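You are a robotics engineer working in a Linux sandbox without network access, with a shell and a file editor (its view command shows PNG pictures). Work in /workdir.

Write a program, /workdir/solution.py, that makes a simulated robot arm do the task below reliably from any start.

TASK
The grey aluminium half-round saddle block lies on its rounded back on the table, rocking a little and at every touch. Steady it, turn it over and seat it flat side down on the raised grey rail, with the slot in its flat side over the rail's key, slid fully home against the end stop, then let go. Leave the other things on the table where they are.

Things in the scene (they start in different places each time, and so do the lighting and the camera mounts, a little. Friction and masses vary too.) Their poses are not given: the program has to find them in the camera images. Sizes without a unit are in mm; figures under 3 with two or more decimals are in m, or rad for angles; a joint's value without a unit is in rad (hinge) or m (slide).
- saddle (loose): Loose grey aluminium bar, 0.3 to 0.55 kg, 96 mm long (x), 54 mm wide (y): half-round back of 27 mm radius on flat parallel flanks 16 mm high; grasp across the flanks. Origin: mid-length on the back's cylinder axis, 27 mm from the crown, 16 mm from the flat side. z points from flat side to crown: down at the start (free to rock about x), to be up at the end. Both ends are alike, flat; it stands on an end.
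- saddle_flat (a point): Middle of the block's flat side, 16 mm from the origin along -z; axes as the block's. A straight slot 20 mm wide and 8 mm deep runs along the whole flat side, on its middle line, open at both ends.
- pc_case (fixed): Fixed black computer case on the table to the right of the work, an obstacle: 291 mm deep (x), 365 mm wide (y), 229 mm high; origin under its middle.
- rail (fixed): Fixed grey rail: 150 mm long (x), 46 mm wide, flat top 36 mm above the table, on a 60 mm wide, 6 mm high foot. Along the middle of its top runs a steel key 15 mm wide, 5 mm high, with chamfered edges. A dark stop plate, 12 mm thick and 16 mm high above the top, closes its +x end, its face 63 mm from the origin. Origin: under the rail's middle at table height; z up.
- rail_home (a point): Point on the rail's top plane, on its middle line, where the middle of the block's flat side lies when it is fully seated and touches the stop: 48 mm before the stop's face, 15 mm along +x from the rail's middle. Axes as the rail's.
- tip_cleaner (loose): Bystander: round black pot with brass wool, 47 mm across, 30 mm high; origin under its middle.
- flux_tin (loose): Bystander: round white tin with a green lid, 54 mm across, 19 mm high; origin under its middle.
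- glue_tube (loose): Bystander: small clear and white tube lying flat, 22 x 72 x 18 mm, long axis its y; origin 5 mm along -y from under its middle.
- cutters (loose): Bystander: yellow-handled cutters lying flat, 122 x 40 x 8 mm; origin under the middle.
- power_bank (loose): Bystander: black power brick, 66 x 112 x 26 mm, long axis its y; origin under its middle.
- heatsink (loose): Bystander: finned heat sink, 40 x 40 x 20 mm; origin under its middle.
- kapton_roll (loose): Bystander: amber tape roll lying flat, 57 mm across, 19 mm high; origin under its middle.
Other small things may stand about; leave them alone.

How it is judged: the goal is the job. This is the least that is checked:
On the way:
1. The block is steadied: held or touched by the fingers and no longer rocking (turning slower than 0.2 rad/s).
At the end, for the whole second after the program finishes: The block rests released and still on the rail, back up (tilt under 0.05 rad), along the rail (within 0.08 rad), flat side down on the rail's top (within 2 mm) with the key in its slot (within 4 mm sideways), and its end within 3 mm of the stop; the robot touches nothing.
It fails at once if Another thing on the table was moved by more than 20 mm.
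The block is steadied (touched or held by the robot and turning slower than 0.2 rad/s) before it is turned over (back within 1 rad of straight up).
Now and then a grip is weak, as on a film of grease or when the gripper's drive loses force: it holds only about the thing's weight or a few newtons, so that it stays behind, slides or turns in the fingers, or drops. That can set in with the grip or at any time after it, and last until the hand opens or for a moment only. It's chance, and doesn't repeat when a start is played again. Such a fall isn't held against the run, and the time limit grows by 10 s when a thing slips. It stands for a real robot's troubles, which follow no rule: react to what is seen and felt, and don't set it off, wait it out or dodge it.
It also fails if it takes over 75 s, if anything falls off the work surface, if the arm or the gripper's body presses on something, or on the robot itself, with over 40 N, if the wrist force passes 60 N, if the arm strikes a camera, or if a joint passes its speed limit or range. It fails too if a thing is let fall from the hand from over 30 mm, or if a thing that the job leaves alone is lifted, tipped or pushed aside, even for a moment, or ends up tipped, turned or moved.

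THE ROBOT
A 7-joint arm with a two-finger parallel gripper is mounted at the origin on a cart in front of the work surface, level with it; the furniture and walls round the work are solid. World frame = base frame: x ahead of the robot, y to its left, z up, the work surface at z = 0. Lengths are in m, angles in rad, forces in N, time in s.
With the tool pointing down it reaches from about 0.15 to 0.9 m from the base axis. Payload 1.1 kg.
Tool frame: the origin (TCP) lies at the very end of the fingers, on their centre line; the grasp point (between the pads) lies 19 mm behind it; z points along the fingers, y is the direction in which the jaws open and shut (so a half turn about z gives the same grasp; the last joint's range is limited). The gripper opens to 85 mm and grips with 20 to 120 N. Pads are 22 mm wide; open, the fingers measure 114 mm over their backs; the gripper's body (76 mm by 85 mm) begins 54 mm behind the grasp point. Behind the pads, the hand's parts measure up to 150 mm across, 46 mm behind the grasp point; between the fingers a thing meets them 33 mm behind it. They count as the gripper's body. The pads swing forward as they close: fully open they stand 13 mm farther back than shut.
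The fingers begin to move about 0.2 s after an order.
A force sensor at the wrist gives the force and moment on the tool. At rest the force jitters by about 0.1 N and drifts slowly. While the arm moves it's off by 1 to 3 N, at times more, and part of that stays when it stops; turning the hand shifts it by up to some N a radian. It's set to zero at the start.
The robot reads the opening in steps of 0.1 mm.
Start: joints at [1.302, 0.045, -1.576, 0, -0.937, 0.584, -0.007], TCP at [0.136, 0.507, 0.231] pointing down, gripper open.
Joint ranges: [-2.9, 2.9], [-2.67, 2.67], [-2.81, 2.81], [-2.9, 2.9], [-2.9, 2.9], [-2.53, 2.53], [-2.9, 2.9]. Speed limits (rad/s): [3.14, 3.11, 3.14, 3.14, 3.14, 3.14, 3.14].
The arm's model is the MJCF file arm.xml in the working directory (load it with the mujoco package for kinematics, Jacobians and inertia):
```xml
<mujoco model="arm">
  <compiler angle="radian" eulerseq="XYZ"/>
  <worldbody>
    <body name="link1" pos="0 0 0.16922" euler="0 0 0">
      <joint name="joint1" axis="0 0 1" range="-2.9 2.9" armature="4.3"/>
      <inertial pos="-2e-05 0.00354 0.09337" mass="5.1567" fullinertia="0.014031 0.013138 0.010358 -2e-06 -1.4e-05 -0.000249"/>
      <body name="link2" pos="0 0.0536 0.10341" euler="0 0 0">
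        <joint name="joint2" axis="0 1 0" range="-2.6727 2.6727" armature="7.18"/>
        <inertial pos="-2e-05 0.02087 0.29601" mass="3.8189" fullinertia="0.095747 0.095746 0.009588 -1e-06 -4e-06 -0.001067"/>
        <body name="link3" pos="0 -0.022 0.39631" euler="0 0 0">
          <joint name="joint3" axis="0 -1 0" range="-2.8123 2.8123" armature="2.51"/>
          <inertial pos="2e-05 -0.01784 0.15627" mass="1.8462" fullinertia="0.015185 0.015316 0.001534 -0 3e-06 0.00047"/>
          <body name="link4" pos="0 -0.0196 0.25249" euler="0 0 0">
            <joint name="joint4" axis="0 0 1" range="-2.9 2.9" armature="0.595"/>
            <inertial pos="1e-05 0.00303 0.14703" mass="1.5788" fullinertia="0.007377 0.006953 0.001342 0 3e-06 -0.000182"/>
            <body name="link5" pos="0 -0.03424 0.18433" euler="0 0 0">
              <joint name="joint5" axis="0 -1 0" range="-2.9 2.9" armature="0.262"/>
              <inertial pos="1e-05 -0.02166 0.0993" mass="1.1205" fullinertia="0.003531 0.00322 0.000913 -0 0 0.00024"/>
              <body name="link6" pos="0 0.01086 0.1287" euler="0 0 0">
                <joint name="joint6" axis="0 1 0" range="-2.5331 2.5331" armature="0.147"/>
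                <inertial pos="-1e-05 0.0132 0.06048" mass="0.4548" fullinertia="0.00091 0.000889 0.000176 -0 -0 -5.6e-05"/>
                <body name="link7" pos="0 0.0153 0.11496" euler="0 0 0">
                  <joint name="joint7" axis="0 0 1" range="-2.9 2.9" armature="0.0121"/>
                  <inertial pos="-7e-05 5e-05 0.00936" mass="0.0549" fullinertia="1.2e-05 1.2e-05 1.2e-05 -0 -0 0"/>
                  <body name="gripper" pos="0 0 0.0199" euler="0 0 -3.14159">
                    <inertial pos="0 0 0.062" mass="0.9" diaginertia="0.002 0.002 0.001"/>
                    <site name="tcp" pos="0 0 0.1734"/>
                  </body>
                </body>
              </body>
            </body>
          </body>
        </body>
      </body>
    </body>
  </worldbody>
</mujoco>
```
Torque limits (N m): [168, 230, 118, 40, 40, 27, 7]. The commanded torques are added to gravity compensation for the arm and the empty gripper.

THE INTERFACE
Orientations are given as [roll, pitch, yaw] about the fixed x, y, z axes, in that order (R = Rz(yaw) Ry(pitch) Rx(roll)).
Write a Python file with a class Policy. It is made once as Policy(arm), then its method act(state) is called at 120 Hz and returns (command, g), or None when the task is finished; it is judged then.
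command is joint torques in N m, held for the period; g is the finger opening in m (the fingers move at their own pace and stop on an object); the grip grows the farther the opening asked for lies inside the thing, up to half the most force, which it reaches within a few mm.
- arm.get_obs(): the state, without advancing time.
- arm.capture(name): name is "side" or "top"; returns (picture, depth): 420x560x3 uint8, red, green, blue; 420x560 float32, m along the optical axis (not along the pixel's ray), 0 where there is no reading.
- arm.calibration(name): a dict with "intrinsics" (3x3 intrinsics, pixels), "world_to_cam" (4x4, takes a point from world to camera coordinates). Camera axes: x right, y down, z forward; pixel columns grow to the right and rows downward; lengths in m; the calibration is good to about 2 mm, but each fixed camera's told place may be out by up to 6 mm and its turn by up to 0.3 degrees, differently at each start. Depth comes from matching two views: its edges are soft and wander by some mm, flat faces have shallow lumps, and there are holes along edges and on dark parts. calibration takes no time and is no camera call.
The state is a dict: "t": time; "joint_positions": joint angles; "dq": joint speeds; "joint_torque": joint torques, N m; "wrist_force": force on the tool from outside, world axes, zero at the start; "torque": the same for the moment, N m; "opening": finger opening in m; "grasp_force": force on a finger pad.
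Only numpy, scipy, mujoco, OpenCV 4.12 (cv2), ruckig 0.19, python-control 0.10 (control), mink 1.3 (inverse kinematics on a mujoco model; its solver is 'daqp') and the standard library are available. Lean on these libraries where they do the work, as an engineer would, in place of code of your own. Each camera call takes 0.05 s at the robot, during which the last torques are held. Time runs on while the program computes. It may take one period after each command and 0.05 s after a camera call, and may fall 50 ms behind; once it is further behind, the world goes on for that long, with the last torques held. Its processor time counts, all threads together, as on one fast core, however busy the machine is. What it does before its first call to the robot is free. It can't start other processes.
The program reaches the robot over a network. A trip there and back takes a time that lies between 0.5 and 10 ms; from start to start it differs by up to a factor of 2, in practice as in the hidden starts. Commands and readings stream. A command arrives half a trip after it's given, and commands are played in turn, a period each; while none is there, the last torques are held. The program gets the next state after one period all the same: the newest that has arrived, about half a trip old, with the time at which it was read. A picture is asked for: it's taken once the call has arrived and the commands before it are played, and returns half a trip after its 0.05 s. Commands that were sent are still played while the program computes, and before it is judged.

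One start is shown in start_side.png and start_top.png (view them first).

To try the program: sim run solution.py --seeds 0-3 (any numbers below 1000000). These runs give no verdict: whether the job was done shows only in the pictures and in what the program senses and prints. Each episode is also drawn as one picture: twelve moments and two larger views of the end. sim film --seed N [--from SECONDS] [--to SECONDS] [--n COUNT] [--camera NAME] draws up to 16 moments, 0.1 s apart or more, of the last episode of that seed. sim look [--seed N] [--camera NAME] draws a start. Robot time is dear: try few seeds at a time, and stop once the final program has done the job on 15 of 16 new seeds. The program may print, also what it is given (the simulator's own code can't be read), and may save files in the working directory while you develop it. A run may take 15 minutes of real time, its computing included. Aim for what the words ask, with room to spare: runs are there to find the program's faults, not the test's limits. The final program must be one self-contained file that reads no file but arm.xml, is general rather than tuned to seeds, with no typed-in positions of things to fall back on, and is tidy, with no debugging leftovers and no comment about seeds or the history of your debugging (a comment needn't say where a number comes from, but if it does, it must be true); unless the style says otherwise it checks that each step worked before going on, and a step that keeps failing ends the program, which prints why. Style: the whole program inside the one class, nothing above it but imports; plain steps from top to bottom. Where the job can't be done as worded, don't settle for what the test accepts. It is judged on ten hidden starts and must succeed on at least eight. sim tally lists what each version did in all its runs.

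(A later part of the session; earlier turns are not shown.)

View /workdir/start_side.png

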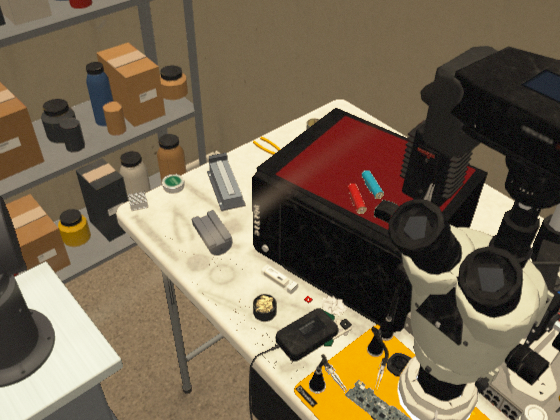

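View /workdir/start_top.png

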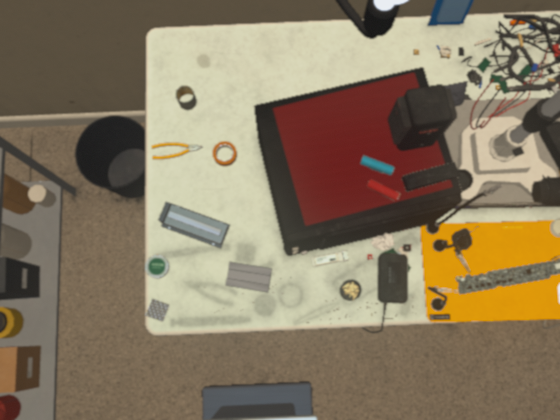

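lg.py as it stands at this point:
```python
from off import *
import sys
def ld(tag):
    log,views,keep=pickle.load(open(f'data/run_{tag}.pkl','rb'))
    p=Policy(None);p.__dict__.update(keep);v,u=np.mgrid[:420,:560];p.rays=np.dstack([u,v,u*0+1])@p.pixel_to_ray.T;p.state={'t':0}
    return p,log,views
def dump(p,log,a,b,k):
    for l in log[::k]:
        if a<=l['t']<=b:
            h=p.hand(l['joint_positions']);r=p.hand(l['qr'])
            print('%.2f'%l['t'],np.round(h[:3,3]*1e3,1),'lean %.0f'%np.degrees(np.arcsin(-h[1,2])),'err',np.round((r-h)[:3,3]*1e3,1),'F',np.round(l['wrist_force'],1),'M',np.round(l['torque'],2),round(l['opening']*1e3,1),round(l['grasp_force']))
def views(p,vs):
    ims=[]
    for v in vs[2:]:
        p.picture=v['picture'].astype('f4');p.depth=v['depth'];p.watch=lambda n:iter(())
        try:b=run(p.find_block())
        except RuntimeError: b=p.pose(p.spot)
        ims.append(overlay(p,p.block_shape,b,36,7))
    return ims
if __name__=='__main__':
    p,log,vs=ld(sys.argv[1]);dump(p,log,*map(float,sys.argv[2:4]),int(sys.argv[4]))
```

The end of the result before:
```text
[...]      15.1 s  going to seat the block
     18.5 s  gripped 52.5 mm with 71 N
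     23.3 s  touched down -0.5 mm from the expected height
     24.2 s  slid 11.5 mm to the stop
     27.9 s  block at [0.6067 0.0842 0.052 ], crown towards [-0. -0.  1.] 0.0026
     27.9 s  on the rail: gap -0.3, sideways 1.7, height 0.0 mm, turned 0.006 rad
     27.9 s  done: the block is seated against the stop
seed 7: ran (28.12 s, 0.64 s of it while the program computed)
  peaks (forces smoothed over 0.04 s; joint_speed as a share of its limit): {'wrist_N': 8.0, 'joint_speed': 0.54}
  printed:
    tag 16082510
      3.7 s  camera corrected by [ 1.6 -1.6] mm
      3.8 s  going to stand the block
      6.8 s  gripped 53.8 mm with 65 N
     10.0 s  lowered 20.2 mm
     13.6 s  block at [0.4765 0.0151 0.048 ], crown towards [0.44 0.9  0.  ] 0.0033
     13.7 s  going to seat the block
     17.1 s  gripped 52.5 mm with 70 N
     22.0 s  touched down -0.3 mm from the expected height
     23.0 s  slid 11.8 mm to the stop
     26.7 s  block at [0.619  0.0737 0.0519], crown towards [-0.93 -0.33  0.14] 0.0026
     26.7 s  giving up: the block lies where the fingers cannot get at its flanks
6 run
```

```bash
cd /workdir; cat > chk2.py <<'E'
from lg import *
ims=[]
for t in sys.argv[1:]:
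    p,log,vs=ld(t);print(t);ims+=views(p,vs[:5])
while len(ims)%4: ims.append(ims[0]*0)
cv2.imwrite('pics/h.png',np.vstack([np.hstack(ims[i:i+4]) for i in range(0,len(ims),4)]))
E
python chk2.py 15932858 15932715 15932790 16082510 >/dev/null; echo S4; python lg.py 15932790 16.8 22.2 18; python lg.py 15932790 34.4 35.7 6;python lg.py 15932790 41.9 43.2 8; echo S3; python lg.py 15932715 6.6 10.4 14;  echo S2; python lg.py 15932858 17 26 24
```

View /workdir/pics/h.png

```text
S4
16.83 [460.7  18.   48.1] lean 74 err [ 0.1 -0.1 -0.1] F [0.2 0.4 0.2] M [ 0.62 -0.06  0.01] 85.0 0
16.98 [460.7  17.9  48.1] lean 74 err [ 0.1 -0.  -0.1] F [0.2 0.3 0.2] M [ 0.62 -0.07  0.01] 70.4 0
17.13 [460.8  17.9  48.2] lean 74 err [ 0.   0.  -0.2] F [-0.7  0.2  3.9] M [-0.04  0.08 -0.07] 53.6 66
17.28 [460.8  17.9  48.2] lean 74 err [ 0.   0.  -0.2] F [-0.8  0.3  3.7] M [ 0.02  0.09 -0.12] 53.6 66
17.43 [460.8  17.9  48.2] lean 74 err [ 0.1  0.  -0.1] F [-0.1  0.4  0.9] M [ 0.45  0.01 -0.01] 53.6 66
17.58 [461.9  18.2  54.7] lean 74 err [-1.  -0.3  2.5] F [ 0.6  1.  -4.3] M [ 1.29 -0.14  0.04] 53.6 66
17.73 [461.4  17.9  66.5] lean 74 err [-0.5  0.   1.2] F [ 0.5  0.1 -2.5] M [ 1.12 -0.11 -0.02] 53.6 66
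17.88 [461.3  18.   67.5] lean 74 err [-0.4 -0.1  0.5] F [ 0.4  0.9 -4.6] M [ 1.3  -0.14  0.04] 53.6 66
18.03 [460.6  17.8  69.6] lean 71 err [ 0.2  0.1 -0.9] F [ 0.2  0.1 -3.2] M [ 1.24 -0.11 -0.  ] 53.6 66
18.18 [460.8  17.8  70.6] lean 65 err [ 0.1  0.1 -0.3] F [ 0.5 -0.  -3.9] M [ 1.18 -0.08  0.03] 53.6 66
18.33 [460.7  17.7  72.4] lean 56 err [ 0.2  0.2 -0.1] F [ 0.5 -0.  -5. ] M [ 1.07 -0.03  0.01] 53.6 66
18.48 [460.6  17.7  74.4] lean 47 err [ 0.2  0.2 -0.1] F [ 0.3  0.6 -3.6] M [ 0.92 -0.    0.01] 53.6 66
18.63 [460.6  17.7  76.5] lean 37 err [ 0.2  0.2 -0. ] F [-0.   0.6 -3.2] M [ 0.76  0.02 -0.  ] 53.6 66
18.78 [460.6  17.7  78.5] lean 28 err [ 0.2  0.2 -0. ] F [-0.5 -0.3 -4.8] M [0.6  0.03 0.01] 53.6 66
18.93 [460.6  17.7  80.5] lean 19 err [0.2 0.2 0.1] F [ 0.2  0.3 -3.3] M [0.41 0.06 0.01] 53.6 66
19.08 [460.6  17.8  82.5] lean 9 err [0.2 0.2 0.2] F [ 0.5 -0.  -4.2] M [ 0.22  0.05 -0.  ] 53.6 66
19.23 [461.4  17.8  84.7] lean 0 err [-0.5  0.1  0. ] F [-0.7  0.4 -3.2] M [0.   0.   0.01] 53.6 66
19.38 [461.2  17.8  86.7] lean -9 err [-0.3  0.1  0. ] F [-0.1 -0.3 -3.5] M [-0.21 -0.03 -0.  ] 53.6 66
19.53 [461.2  18.   87.9] lean -14 err [-0.3 -0.  -0.1] F [ 0.2 -0.3 -3.9] M [-0.31 -0.08 -0.01] 53.6 66
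19.68 [461.  18.  88.] lean -15 err [-0.2 -0.1 -0. ] F [-0.4 -0.5 -3.7] M [-0.37 -0.    0.02] 53.6 66
19.83 [465.2  19.   88. ] lean -15 err [0.  0.4 0. ] F [-1.2 -0.7 -3.5] M [-0.39  0.05  0.03] 53.6 66
19.98 [486.8  26.5  88. ] lean -15 err [ 0.9  0.3 -0. ] F [ 0.3 -0.6 -3.4] M [-0.36 -0.05  0.  ] 53.6 66
20.13 [515.3  36.   88. ] lean -15 err [ 0.9  0.3 -0. ] F [ 0.8  0.5 -3.5] M [-0.32 -0.09 -0.  ] 52.2 71
20.28 [543.7  45.4  87.9] lean -15 err [1.  0.3 0.1] F [-0.2 -0.8 -2.5] M [-0.33 -0.05  0.01] 52.2 71
20.43 [572.3  54.8  87.9] lean -15 err [0.9 0.4 0.1] F [ 0.6 -0.6 -4.3] M [-0.34 -0.07  0.01] 52.2 71
20.58 [596.5  62.8  87.9] lean -15 err [0.5 0.3 0.1] F [ 1.3 -1.  -4.1] M [-0.31 -0.18 -0.03] 52.2 71
20.73 [602.9  64.8  88. ] lean -15 err [-0.3  0.1  0. ] F [ 0.5 -0.2 -3.8] M [-0.35 -0.12 -0.01] 52.2 71
20.88 [602.1  65.2  86. ] lean -15 err [ 0.5 -0.2 -0.4] F [-0.2  0.  -3.6] M [-0.32 -0.06  0.  ] 52.2 71
21.03 [602.3  65.1  81.4] lean -15 err [ 0.3 -0.1 -0.3] F [-0.6  0.1 -3.7] M [-0.34 -0.07 -0.  ] 52.2 71
21.18 [602.5  65.   76.8] lean -15 err [ 0.1 -0.  -0.2] F [ 0.2  0.4 -3.9] M [-0.32 -0.09 -0.01] 52.2 71
21.33 [602.6  65.   72.3] lean -15 err [ 0.   0.  -0.2] F [-0.1  0.  -3.9] M [-0.33 -0.08  0.01] 52.2 71
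21.48 [602.6  65.   67.8] lean -15 err [ 0.  -0.  -0.2] F [-0.   0.4 -3.1] M [-0.31 -0.07 -0.  ] 52.2 71
21.63 [602.6  65.   63.3] lean -15 err [-0.   0.  -0.2] F [ 0.6 -0.3 -3.6] M [-0.31 -0.11 -0.01] 52.2 71
21.78 [602.6  65.   58.8] lean -15 err [ 0.  -0.  -0.1] F [-0.1 -0.1 -3.6] M [-0.35 -0.07  0.  ] 52.2 71
21.93 [602.7  65.   57. ] lean -15 err [-0.1 -0.  -0.1] F [ 0.8  0.1 -1.7] M [-0.24 -0.12 -0.02] 52.2 71
22.08 [602.9  65.   58.2] lean -15 err [-0.3 -0.   0.7] F [ 0.2  0.1 -3.3] M [-0.33 -0.09 -0.01] 52.2 71
34.40 [460.6  14.4  20.1] lean 0 err [ 0.   0.  -0.1] F [ 0.1 -0.1 -0.1] M [-0.01 -0.    0.01] 85.0 0
34.45 [460.6  14.4  20.1] lean 0 err [ 0.   0.  -0.1] F [ 0.2 -0.1 -0.2] M [-0.   -0.    0.01] 85.0 0
34.50 [460.6  14.4  20.1] lean 0 err [ 0.   0.  -0.1] F [ 0.2 -0.   0. ] M [ 0. -0. -0.] 85.0 0
34.55 [460.6  14.4  20.2] lean 0 err [ 0.   0.  -0.2] F [ 0.2 -0.  -0.2] M [ 0.   -0.01  0.01] 82.7 0
34.60 [460.6  14.4  20.2] lean 0 err [ 0.   0.  -0.2] F [ 0.2 -0.1 -0. ] M [-0. -0. -0.] 76.2 0
34.65 [460.6  14.4  20.1] lean 0 err [ 0.   0.  -0.1] F [ 0.2  0.  -0. ] M [-0.   -0.01 -0.  ] 69.3 0
34.70 [460.6  14.4  20.1] lean 0 err [ 0.   0.  -0.1] F [ 0.2 -0.1  0.2] M [ 0.   -0.02 -0.  ] 62.3 0
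34.75 [460.8  14.4  20.1] lean -0 err [-0.1 -0.  -0.1] F [3.4 1.6 3.3] M [ 0.33 -1.06 -0.01] 54.9 3
34.80 [461.1  14.4  20.6] lean 0 err [-0.4  0.  -0.6] F [-1.3 -0.6 34.6] M [-0.19  0.27  0.  ] 52.4 65
34.85 [461.1  14.4  20.6] lean 0 err [-0.4  0.  -0.6] F [-1.8 -0.4 36.1] M [-0.09  0.47  0.01] 52.4 65
34.90 [461.1  14.4  20.6] lean 0 err [-0.4  0.  -0.6] F [-1.9 -0.4 36.2] M [-0.1   0.48  0.01] 52.4 65
34.95 [461.1  14.4  20.6] lean 0 err [-0.4  0.  -0.6] F [-1.8 -0.4 36.2] M [-0.09  0.47  0.01] 52.4 65
35.00 [461.1  14.4  20.6] lean 0 err [-0.4  0.  -0.6] F [-1.8 -0.4 36.1] M [-0.1   0.48  0.01] 52.4 65
35.05 [461.1  14.4  20.6] lean 0 err [-0.4  0.  -0.6] F [-1.8 -0.4 36.2] M [-0.1   0.47  0.01] 52.4 65
35.10 [461.1  14.4  20.6] lean 0 err [-0.4  0.  -0.4] F [-1.8 -0.4 36.2] M [-0.09  0.47  0.02] 52.4 65
35.15 [461.   14.4  20.7] lean 0 err [0. 0. 0.] F [ 3.1 -0.4  1.4] M [-0.08 -0.35  0.01] 52.4 62
35.20 [460.9  14.4  20.6] lean 0 err [ 0.1 -0.   0.1] F [-3.   0.4 39.3] M [0.07 0.71 0.01] 52.4 68
35.25 [460.9  14.4  20.6] lean 0 err [ 0.1 -0.   0.1] F [-2.5  0.3 38.4] M [0.03 0.61 0.  ] 52.4 68
35.30 [460.9  14.4  20.6] lean 0 err [ 0.1 -0.   0. ] F [-2.7  0.3 39. ] M [ 0.04  0.62 -0.  ] 52.4 68
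35.35 [460.9  14.4  20.5] lean 0 err [ 0. -0. -0.] F [-3.   0.  43.4] M [-0.01  0.56 -0.01] 52.4 69
35.40 [460.9  14.4  20.5] lean 0 err [ 0. -0. -0.] F [-3.3  0.3 44.3] M [ 0.05  0.65 -0.  ] 52.4 69
35.45 [460.9  14.4  20.5] lean 0 err [ 0. -0. -0.] F [-3.4  0.4 44.6] M [0.06 0.67 0.01] 52.4 69
35.50 [460.9  14.4  20.5] lean 0 err [ 0. -0. -0.] F [-3.3  0.4 44.7] M [ 0.06  0.67 -0.  ] 52.4 69
35.55 [460.9  14.4  20.5] lean 0 err [ 0. -0. -0.] F [-3.3  0.4 44.7] M [ 0.07  0.66 -0.  ] 52.4 69
35.60 [460.9  14.4  20.5] lean 0 err [ 0.  0. -0.] F [-3.3  0.3 44.6] M [0.07 0.67 0.01] 52.4 69
35.65 [460.8  14.4  20.2] lean 0 err [0.1 0.  0.3] F [5.  0.1 7.5] M [ 0.03 -0.74 -0.01] 53.9 10
35.70 [460.   14.4  19.7] lean 0 err [0.8 0.  0.8] F [-0.2  0.  -0.2] M [0.01 0.03 0.  ] 60.6 0
41.91 [459.8  14.3  20.2] lean -0 err [-0.  -0.  -0.2] F [-0.  -0.2  0.2] M [-0.   -0.   -0.01] 85.0 0
41.98 [459.8  14.3  20.2] lean -0 err [-0.  -0.  -0.2] F [0.2 0.  0.3] M [-0.01 -0.01 -0.  ] 85.0 0
42.04 [459.8  14.3  20.2] lean -0 err [-0.  -0.  -0.2] F [ 0.1 -0.2  0.1] M [-0.01 -0.01 -0.  ] 85.0 0
42.11 [459.8  14.3  20.2] lean -0 err [-0.  -0.  -0.2] F [ 0.1 -0.1  0.1] M [-0.01 -0.01  0.  ] 85.0 0
42.17 [459.8  14.3  20.2] lean -0 err [-0.  -0.  -0.2] F [ 0.1 -0.1  0.1] M [-0.01  0.   -0.  ] 78.4 0
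42.24 [459.8  14.3  20.2] lean -0 err [-0.  -0.  -0.2] F [ 0.2 -0.2  0.2] M [-0.01 -0.01 -0.  ] 69.3 0
42.31 [459.8  14.3  20.2] lean -0 err [-0.  -0.  -0.2] F [ 0.1 -0.1  0.3] M [-0.01 -0.01  0.  ] 59.8 0
42.38 [460.2  14.3  20.5] lean 0 err [-0.4  0.  -0.5] F [-1.2  0.2 43.2] M [-0.01 -0.03  0.  ] 52.4 66
42.44 [460.2  14.3  20.6] lean 0 err [-0.4  0.  -0.6] F [-1.6  0.9 35.6] M [0.18 0.36 0.  ] 52.4 65
42.51 [460.1  14.2  20.4] lean 0 err [-0.4  0.  -0.4] F [ 5.3 -0.6  8.3] M [ 0.   -0.72 -0.05] 52.4 65
42.58 [459.7  14.2  19.9] lean 0 err [0.1 0.  0.1] F [ 2.6 -0.  -1.6] M [ 0.  -0.3 -0. ] 52.8 51
42.64 [459.3  14.2  19.7] lean 0 err [0.5 0.1 0.3] F [ 0.5 -0.3 -0.3] M [ 0.01 -0.12  0.  ] 53.5 17
42.71 [459.3  14.2  19.7] lean 0 err [0.5 0.1 0.7] F [ 1.  -0.3 -1.4] M [ 0.01 -0.17 -0.01] 53.5 15
42.77 [459.7  14.2  21.8] lean 0 err [0.1 0.  1.4] F [-0.1 -0.4 -2.9] M [-0.03  0.06 -0.  ] 53.5 13
42.84 [459.9  14.2  29.1] lean 0 err [-0.2  0.   1.3] F [ 1.  -0.3 -1.6] M [-0.03  0.09 -0.  ] 53.5 5
42.91 [460.1  14.2  40.3] lean 0 err [-0.3  0.   1.1] F [-0.6  0.6  3.8] M [-0.04  0.2   0.  ] 50.2 8
42.98 [460.4  14.2  43.4] lean 0 err [-0.3  0.  -0.1] F [-7.  -1.3 17.5] M [-0.2   1.24  0.01] 47.2 21
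43.04 [460.6  14.2  43.5] lean 0 err [-0.5  0.  -0.1] F [ 0.3 -0.4 16.8] M [-0.09 -0.01  0.02] 47.3 21
43.11 [460.6  14.2  43.4] lean 0 err [-0.5  0.  -0.1] F [ 1.3 -0.5 13.1] M [-0.08 -0.19  0.01] 47.5 16
43.17 [460.6  14.2  43.4] lean 0 err [-0.5  0.  -0.1] F [ 1.4 -0.4 12.6] M [-0.08 -0.2   0.02] 47.6 15
S3
6.65 [440.1  35.3  33. ] lean 52 err [ 0.1 -0.1 -0. ] F [ 0.1  0.  -0.2] M [ 0.52 -0.24 -0.  ] 67.0 0
6.77 [440.1  35.2  33.2] lean 52 err [ 0.1  0.1 -0.2] F [-1.   0.5  4.7] M [-0.07  0.2  -0.22] 53.3 68
6.88 [440.1  35.2  33.2] lean 52 err [ 0.1  0.1 -0.2] F [-0.6  0.3  4.1] M [-0.01  0.08 -0.1 ] 53.3 68
7.00 [440.1  35.2  33.2] lean 52 err [ 0.1  0.1 -0.2] F [-0.8 -0.2  3.3] M [ 0.06  0.06 -0.13] 53.3 68
7.12 [440.2  35.3  33.5] lean 52 err [-0.  -0.   0.2] F [ 0.2  0.4 -5.4] M [ 1.21 -0.53 -0.02] 53.3 67
7.23 [441.6  35.7  40.8] lean 52 err [-1.5 -0.4  2.6] F [ 1.  -0.5 -6.1] M [ 1.23 -0.56  0.02] 53.3 67
7.35 [440.9  35.3  59.5] lean 52 err [-0.8 -0.1  1.7] F [-0.6 -0.1 -3.3] M [ 1.03 -0.46 -0.02] 53.3 67
7.47 [440.4  35.3  72.2] lean 52 err [-0.2 -0.   0.5] F [ 0.4  0.3 -2.3] M [ 0.98 -0.45  0.01] 53.3 67
7.58 [440.4  35.4  73.6] lean 52 err [-0.2 -0.1  0.4] F [-0.3 -0.4 -4.5] M [ 1.11 -0.47 -0.04] 53.3 67
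7.70 [439.9  34.9  74.8] lean 52 err [ 0.3  0.3 -0.8] F [-0.2 -0.4 -4.3] M [ 1.07 -0.47 -0.01] 53.3 67
7.82 [440.3  34.7  75. ] lean 50 err [ 0.1  0.2 -0.5] F [-0.3 -0.8 -4.1] M [ 1.1  -0.47  0.01] 53.3 67
7.93 [440.6  34.1  75.6] lean 47 err [ 0.2  0.2 -0.3] F [-0.8  0.5 -3.6] M [ 1.02 -0.4  -0.01] 53.3 67
8.05 [441.   33.4  76.5] lean 41 err [ 0.2  0.2 -0.2] F [ 0.1 -0.5 -3.8] M [ 0.92 -0.33 -0.  ] 53.3 67
8.17 [441.5  32.6  77.4] lean 35 err [ 0.3  0.1 -0.1] F [-0.3 -0.5 -4.3] M [ 0.81 -0.27 -0.  ] 53.3 67
8.28 [441.9  31.9  78.4] lean 29 err [ 0.3  0.1 -0. ] F [-0.7  0.4 -3.4] M [ 0.67 -0.19 -0.01] 53.3 67
8.40 [442.4  31.1  79.4] lean 22 err [ 0.3  0.1 -0. ] F [-0.7 -1.4 -3.4] M [ 0.52 -0.14 -0.  ] 53.3 67
8.52 [442.9  30.3  80.4] lean 15 err [0.3 0.2 0. ] F [ 1.1 -0.2 -3.5] M [ 0.38 -0.08 -0.01] 53.3 67
8.63 [443.4  29.5  81.4] lean 9 err [0.3 0.1 0. ] F [-0.4  0.1 -3.7] M [ 0.19 -0.02 -0.01] 53.3 67
8.75 [444.   28.7  82.4] lean 1 err [0.2 0.1 0.1] F [-0.4  0.2 -4.5] M [0.03 0.01 0.  ] 53.3 67
8.87 [444.5  28.   83.5] lean -6 err [0.1 0.1 0.1] F [-1.1 -0.7 -4.3] M [-0.17  0.04  0.01] 53.3 67
8.98 [445.8  27.1  84.7] lean -13 err [-0.6  0.3 -0.1] F [ 1.5 -1.2 -3.8] M [-0.33  0.04  0.  ] 53.2 63
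9.10 [445.9  26.3  85.4] lean -20 err [-0.3  0.2  0.2] F [ 1.   0.3 -3.8] M [-0.39  0.04 -0.  ] 53.5 34
9.22 [446.4  25.8  86.4] lean -26 err [-0.4  0.2  0.1] F [-0.1  0.2 -3.7] M [-0.59  0.03 -0.01] 53.1 71
9.33 [446.6  25.5  86.9] lean -29 err [-0.3  0.1 -0. ] F [-0.5 -1.1 -4.3] M [-0.72  0.04  0.  ] 53.1 71
9.45 [446.5  25.5  87. ] lean -30 err [-0.2  0.  -0. ] F [-0.2 -0.1 -4. ] M [-0.66  0.02 -0.  ] 53.1 71
9.57 [446.3  25.5  86.5] lean -30 err [-0.  -0.  -0.2] F [ 0.1 -0.7 -3.2] M [-0.69  0.02  0.  ] 53.1 71
9.68 [446.   25.6  83.4] lean -30 err [ 0.4 -0.1 -0.5] F [-0.3 -0.3 -3.6] M [-0.7   0.04  0.02] 53.1 71
9.80 [446.2  25.4  79.7] lean -30 err [ 0.1  0.1 -0.3] F [-0.3  0.1 -3.8] M [-0.71  0.02 -0.  ] 53.1 71
9.92 [446.3  25.4  76.1] lean -30 err [ 0.1  0.1 -0.2] F [-0.1 -0.1 -3.6] M [-0.69  0.04  0.01] 53.1 71
10.03 [446.3  25.4  72.6] lean -30 err [ 0.   0.1 -0.2] F [-1.1 -2.6  4.6] M [-0.15  0.09  0.04] 53.1 72
10.15 [446.4  25.6  72.6] lean -30 err [-0.1 -0.1 -0.1] F [ 0.4 -0.1  1.1] M [-0.15 -0.1  -0.05] 53.1 72
10.27 [446.4  25.6  72.6] lean -30 err [-0.1 -0.1 -0.1] F [ 0.4 -0.3  1.2] M [-0.15 -0.11 -0.06] 53.1 72
10.38 [446.4  25.6  72.6] lean -30 err [-0.1 -0.1 -0.1] F [-0.1 -0.  -0.5] M [-0.36  0.   -0.01] 56.7 0
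S2
17.12 [450.2   7.4  45.6] lean 64 err [ 0.1  0.2 -0.6] F [-0.   1.1  5.4] M [-0.19  0.24 -0.05] 52.9 64
17.32 [450.2   7.4  45.6] lean 64 err [ 0.1  0.2 -0.6] F [0.  0.8 5.5] M [-0.22  0.22 -0.02] 52.9 64
17.52 [451.    8.1  49.3] lean 63 err [-0.7 -0.4  1.8] F [-0.1  0.  -4.6] M [ 1.22 -0.06 -0.02] 52.9 63
17.72 [450.6   8.   66.2] lean 63 err [-0.3 -0.3  1.4] F [-0.3 -0.5 -3.3] M [ 1.1  -0.05 -0.02] 52.9 63
17.92 [450.3   7.5  68.8] lean 63 err [ 0.1  0.1 -0.6] F [-0.1 -0.5 -3.7] M [ 1.15 -0.05 -0.01] 52.9 63
18.12 [450.2   7.4  70.3] lean 56 err [ 0.1  0.3 -0.4] F [ 0.6  0.7 -4.3] M [ 1.14 -0.05 -0.01] 52.9 63
18.32 [450.1   7.4  73.2] lean 44 err [ 0.2  0.2 -0.1] F [ 1.2  0.  -3.3] M [ 0.91 -0.04 -0.  ] 52.9 62
18.52 [450.    7.4  76.3] lean 31 err [ 0.3  0.2 -0. ] F [ 1.1  1.5 -5.3] M [ 0.69 -0.03  0.  ] 52.9 62
18.72 [450.1   7.4  79.5] lean 19 err [0.2 0.2 0. ] F [ 0.6  0.5 -3.8] M [ 0.44  0.01 -0.  ] 52.9 62
18.92 [450.1   7.5  82.6] lean 6 err [0.2 0.1 0.1] F [ 0.2 -0.1 -4.2] M [0.13 0.01 0.01] 52.9 62
19.12 [450.9   7.4  86. ] lean -6 err [-0.6  0.2 -0.1] F [ 0.6 -1.1 -3.2] M [-0.16  0.04 -0.  ] 52.9 62
19.32 [450.5   7.6  87.7] lean -14 err [-0.2  0.1  0.1] F [ 0.1 -0.6 -3.9] M [-0.34  0.04 -0.  ] 52.9 62
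19.52 [450.8   7.6  88. ] lean -15 err [-0.3  0.1  0. ] F [-0.8  0.  -4.2] M [-0.29  0.13  0.02] 52.9 62
19.72 [468.  14.  88.] lean -15 err [ 1.4  0.2 -0. ] F [-1.4 -1.8 -3.7] M [-0.37  0.12  0.02] 52.9 62
19.92 [505.7  26.7  88. ] lean -15 err [1.4 0.3 0. ] F [-1.6  0.3 -4.7] M [-0.34  0.05  0.  ] 52.9 62
20.12 [544.4  39.6  88. ] lean -15 err [ 0.5  0.4 -0. ] F [ 0.4  0.1 -3.7] M [-0.33  0.05 -0.  ] 52.9 62
20.32 [581.   52.4  88.1] lean -15 err [ 0.2 -0.1 -0.1] F [ 1.5 -0.3 -3.4] M [-0.29 -0.07 -0.03] 52.9 62
20.52 [592.9  56.4  88.1] lean -15 err [-0.6 -0.3 -0.1] F [ 0.4 -0.4 -3.9] M [-0.34 -0.01 -0.01] 52.9 62
20.72 [591.5  56.3  84.5] lean -15 err [ 0.8 -0.2 -0.4] F [-0.1  0.3 -3.9] M [-0.31  0.07  0.01] 52.9 62
20.92 [592.   55.7  78.2] lean -15 err [ 0.3  0.4 -0.1] F [ 0.1  0.  -3.2] M [-0.32  0.03  0.  ] 52.9 62
21.12 [592.2  55.9  72.2] lean -15 err [ 0.1  0.2 -0.1] F [-0.2  0.1 -3.2] M [-0.31  0.03 -0.  ] 52.9 62
21.32 [592.8  56.1  66.6] lean -15 err [-0.5  0.  -0.4] F [-0.2 -0.5  2.9] M [-0.01 -0.17 -0.04] 52.9 61
21.52 [592.8  56.2  66. ] lean -15 err [-0.  -0.   0.4] F [ 0.   0.5 -0.7] M [ 0.17 -0.09  0.02] 52.9 62
21.72 [592.9  56.4  82.3] lean -15 err [-0.1 -0.2  0.7] F [-1.2 -0.9 -2. ] M [-0.31  0.03  0.  ] 52.9 62
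21.92 [592.8  56.4  87.8] lean -15 err [-0.2 -0.3  0.2] F [ 0.6 -0.5 -4.6] M [-0.36  0.02 -0.02] 52.9 62
22.12 [575.9  51.9  88.2] lean -15 err [-0.  -0.4 -0.2] F [ 0.2 -0.5 -2.9] M [-0.31  0.01 -0.  ] 52.9 62
22.32 [547.3  43.5  87.9] lean -15 err [-0.4  0.2  0.1] F [ 0.3  0.  -3.5] M [-0.31  0.04  0.  ] 52.9 62
22.52 [518.2  35.8  88. ] lean -15 err [-0.3  0.1  0. ] F [ 0.4  0.1 -4.1] M [-0.31  0.01 -0.  ] 52.9 62
22.72 [489.2  28.2  88. ] lean -15 err [-0.1 -0.2  0. ] F [-0.2  0.2 -3.4] M [-0.33  0.02 -0.01] 52.9 62
22.92 [461.3  20.3  88. ] lean -15 err [-1.2 -0.1  0. ] F [-0.1 -0.9 -3.8] M [-0.34  0.07 -0.  ] 52.9 62
23.12 [447.4  16.6  88. ] lean -15 err [-0.9 -0.1 -0. ] F [-0.7 -0.6 -3.6] M [-0.35  0.11  0.01] 52.9 62
23.32 [446.   16.8  85. ] lean -15 err [ 0.5 -0.3 -0.3] F [-0.2 -0.2 -3.7] M [-0.34  0.05 -0.01] 52.9 62
23.52 [446.2  16.3  78.7] lean -15 err [ 0.3  0.2 -0.1] F [-0.2 -0.1 -3.4] M [-0.32  0.02 -0.01] 52.9 62
23.72 [446.4  16.5  72.8] lean -15 err [ 0.1  0.  -0.1] F [-0.  -0.1 -3.3] M [-0.34  0.04  0.  ] 52.9 62
23.92 [446.5  16.5  66.8] lean -15 err [-0.   0.  -0.1] F [-0.2 -0.6 -3.5] M [-0.35  0.03 -0.  ] 52.9 62
24.12 [446.5  16.5  60.8] lean -15 err [ 0.  -0.  -0.1] F [ 0.3  0.1 -3.9] M [-0.33  0.06 -0.  ] 52.9 62
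24.32 [446.5  16.5  54.8] lean -15 err [ 0.  -0.  -0.1] F [-0.3 -0.6 -4.1] M [-0.33  0.06  0.  ] 52.9 62
24.52 [446.5  16.5  48.8] lean -15 err [-0.  -0.  -0.1] F [-0.1 -0.4 -3.5] M [-0.33  0.04  0.  ] 52.9 62
24.72 [446.5  16.5  42.8] lean -15 err [ 0.  -0.  -0.1] F [-0.1 -0.6 -4.3] M [-0.32  0.04 -0.01] 52.9 62
24.92 [446.5  16.5  36.8] lean -15 err [ 0.  -0.  -0.1] F [ 0.1  0.1 -4. ] M [-0.32  0.04 -0.  ] 52.9 62
25.12 [446.6  16.5  30.8] lean -15 err [-0.1 -0.  -0.2] F [-0.1 -0.3 -1.3] M [-0.19 -0.02 -0.  ] 52.9 62
25.32 [446.9  16.6  29.1] lean -15 err [-0.1 -0.  -0.1] F [-1.  -0.2  3.1] M [0.26 0.02 0.08] 52.9 62
25.52 [446.8  16.6  29.1] lean -15 err [-0.1  0.   0. ] F [-0.2 -1.2 -2.3] M [-0.38  0.   -0.02] 55.3 2
25.72 [446.9  16.6  29.1] lean -15 err [-0.1  0.  -0. ] F [-0.  -0.3  0.1] M [-0.17  0.02 -0.01] 82.7 0
25.92 [446.7  14.2  38.5] lean -15 err [-0.2 -0.3  0.7] F [ 1.1 -0.4 -2.3] M [-0.16  0.02  0.  ] 85.0 0
```

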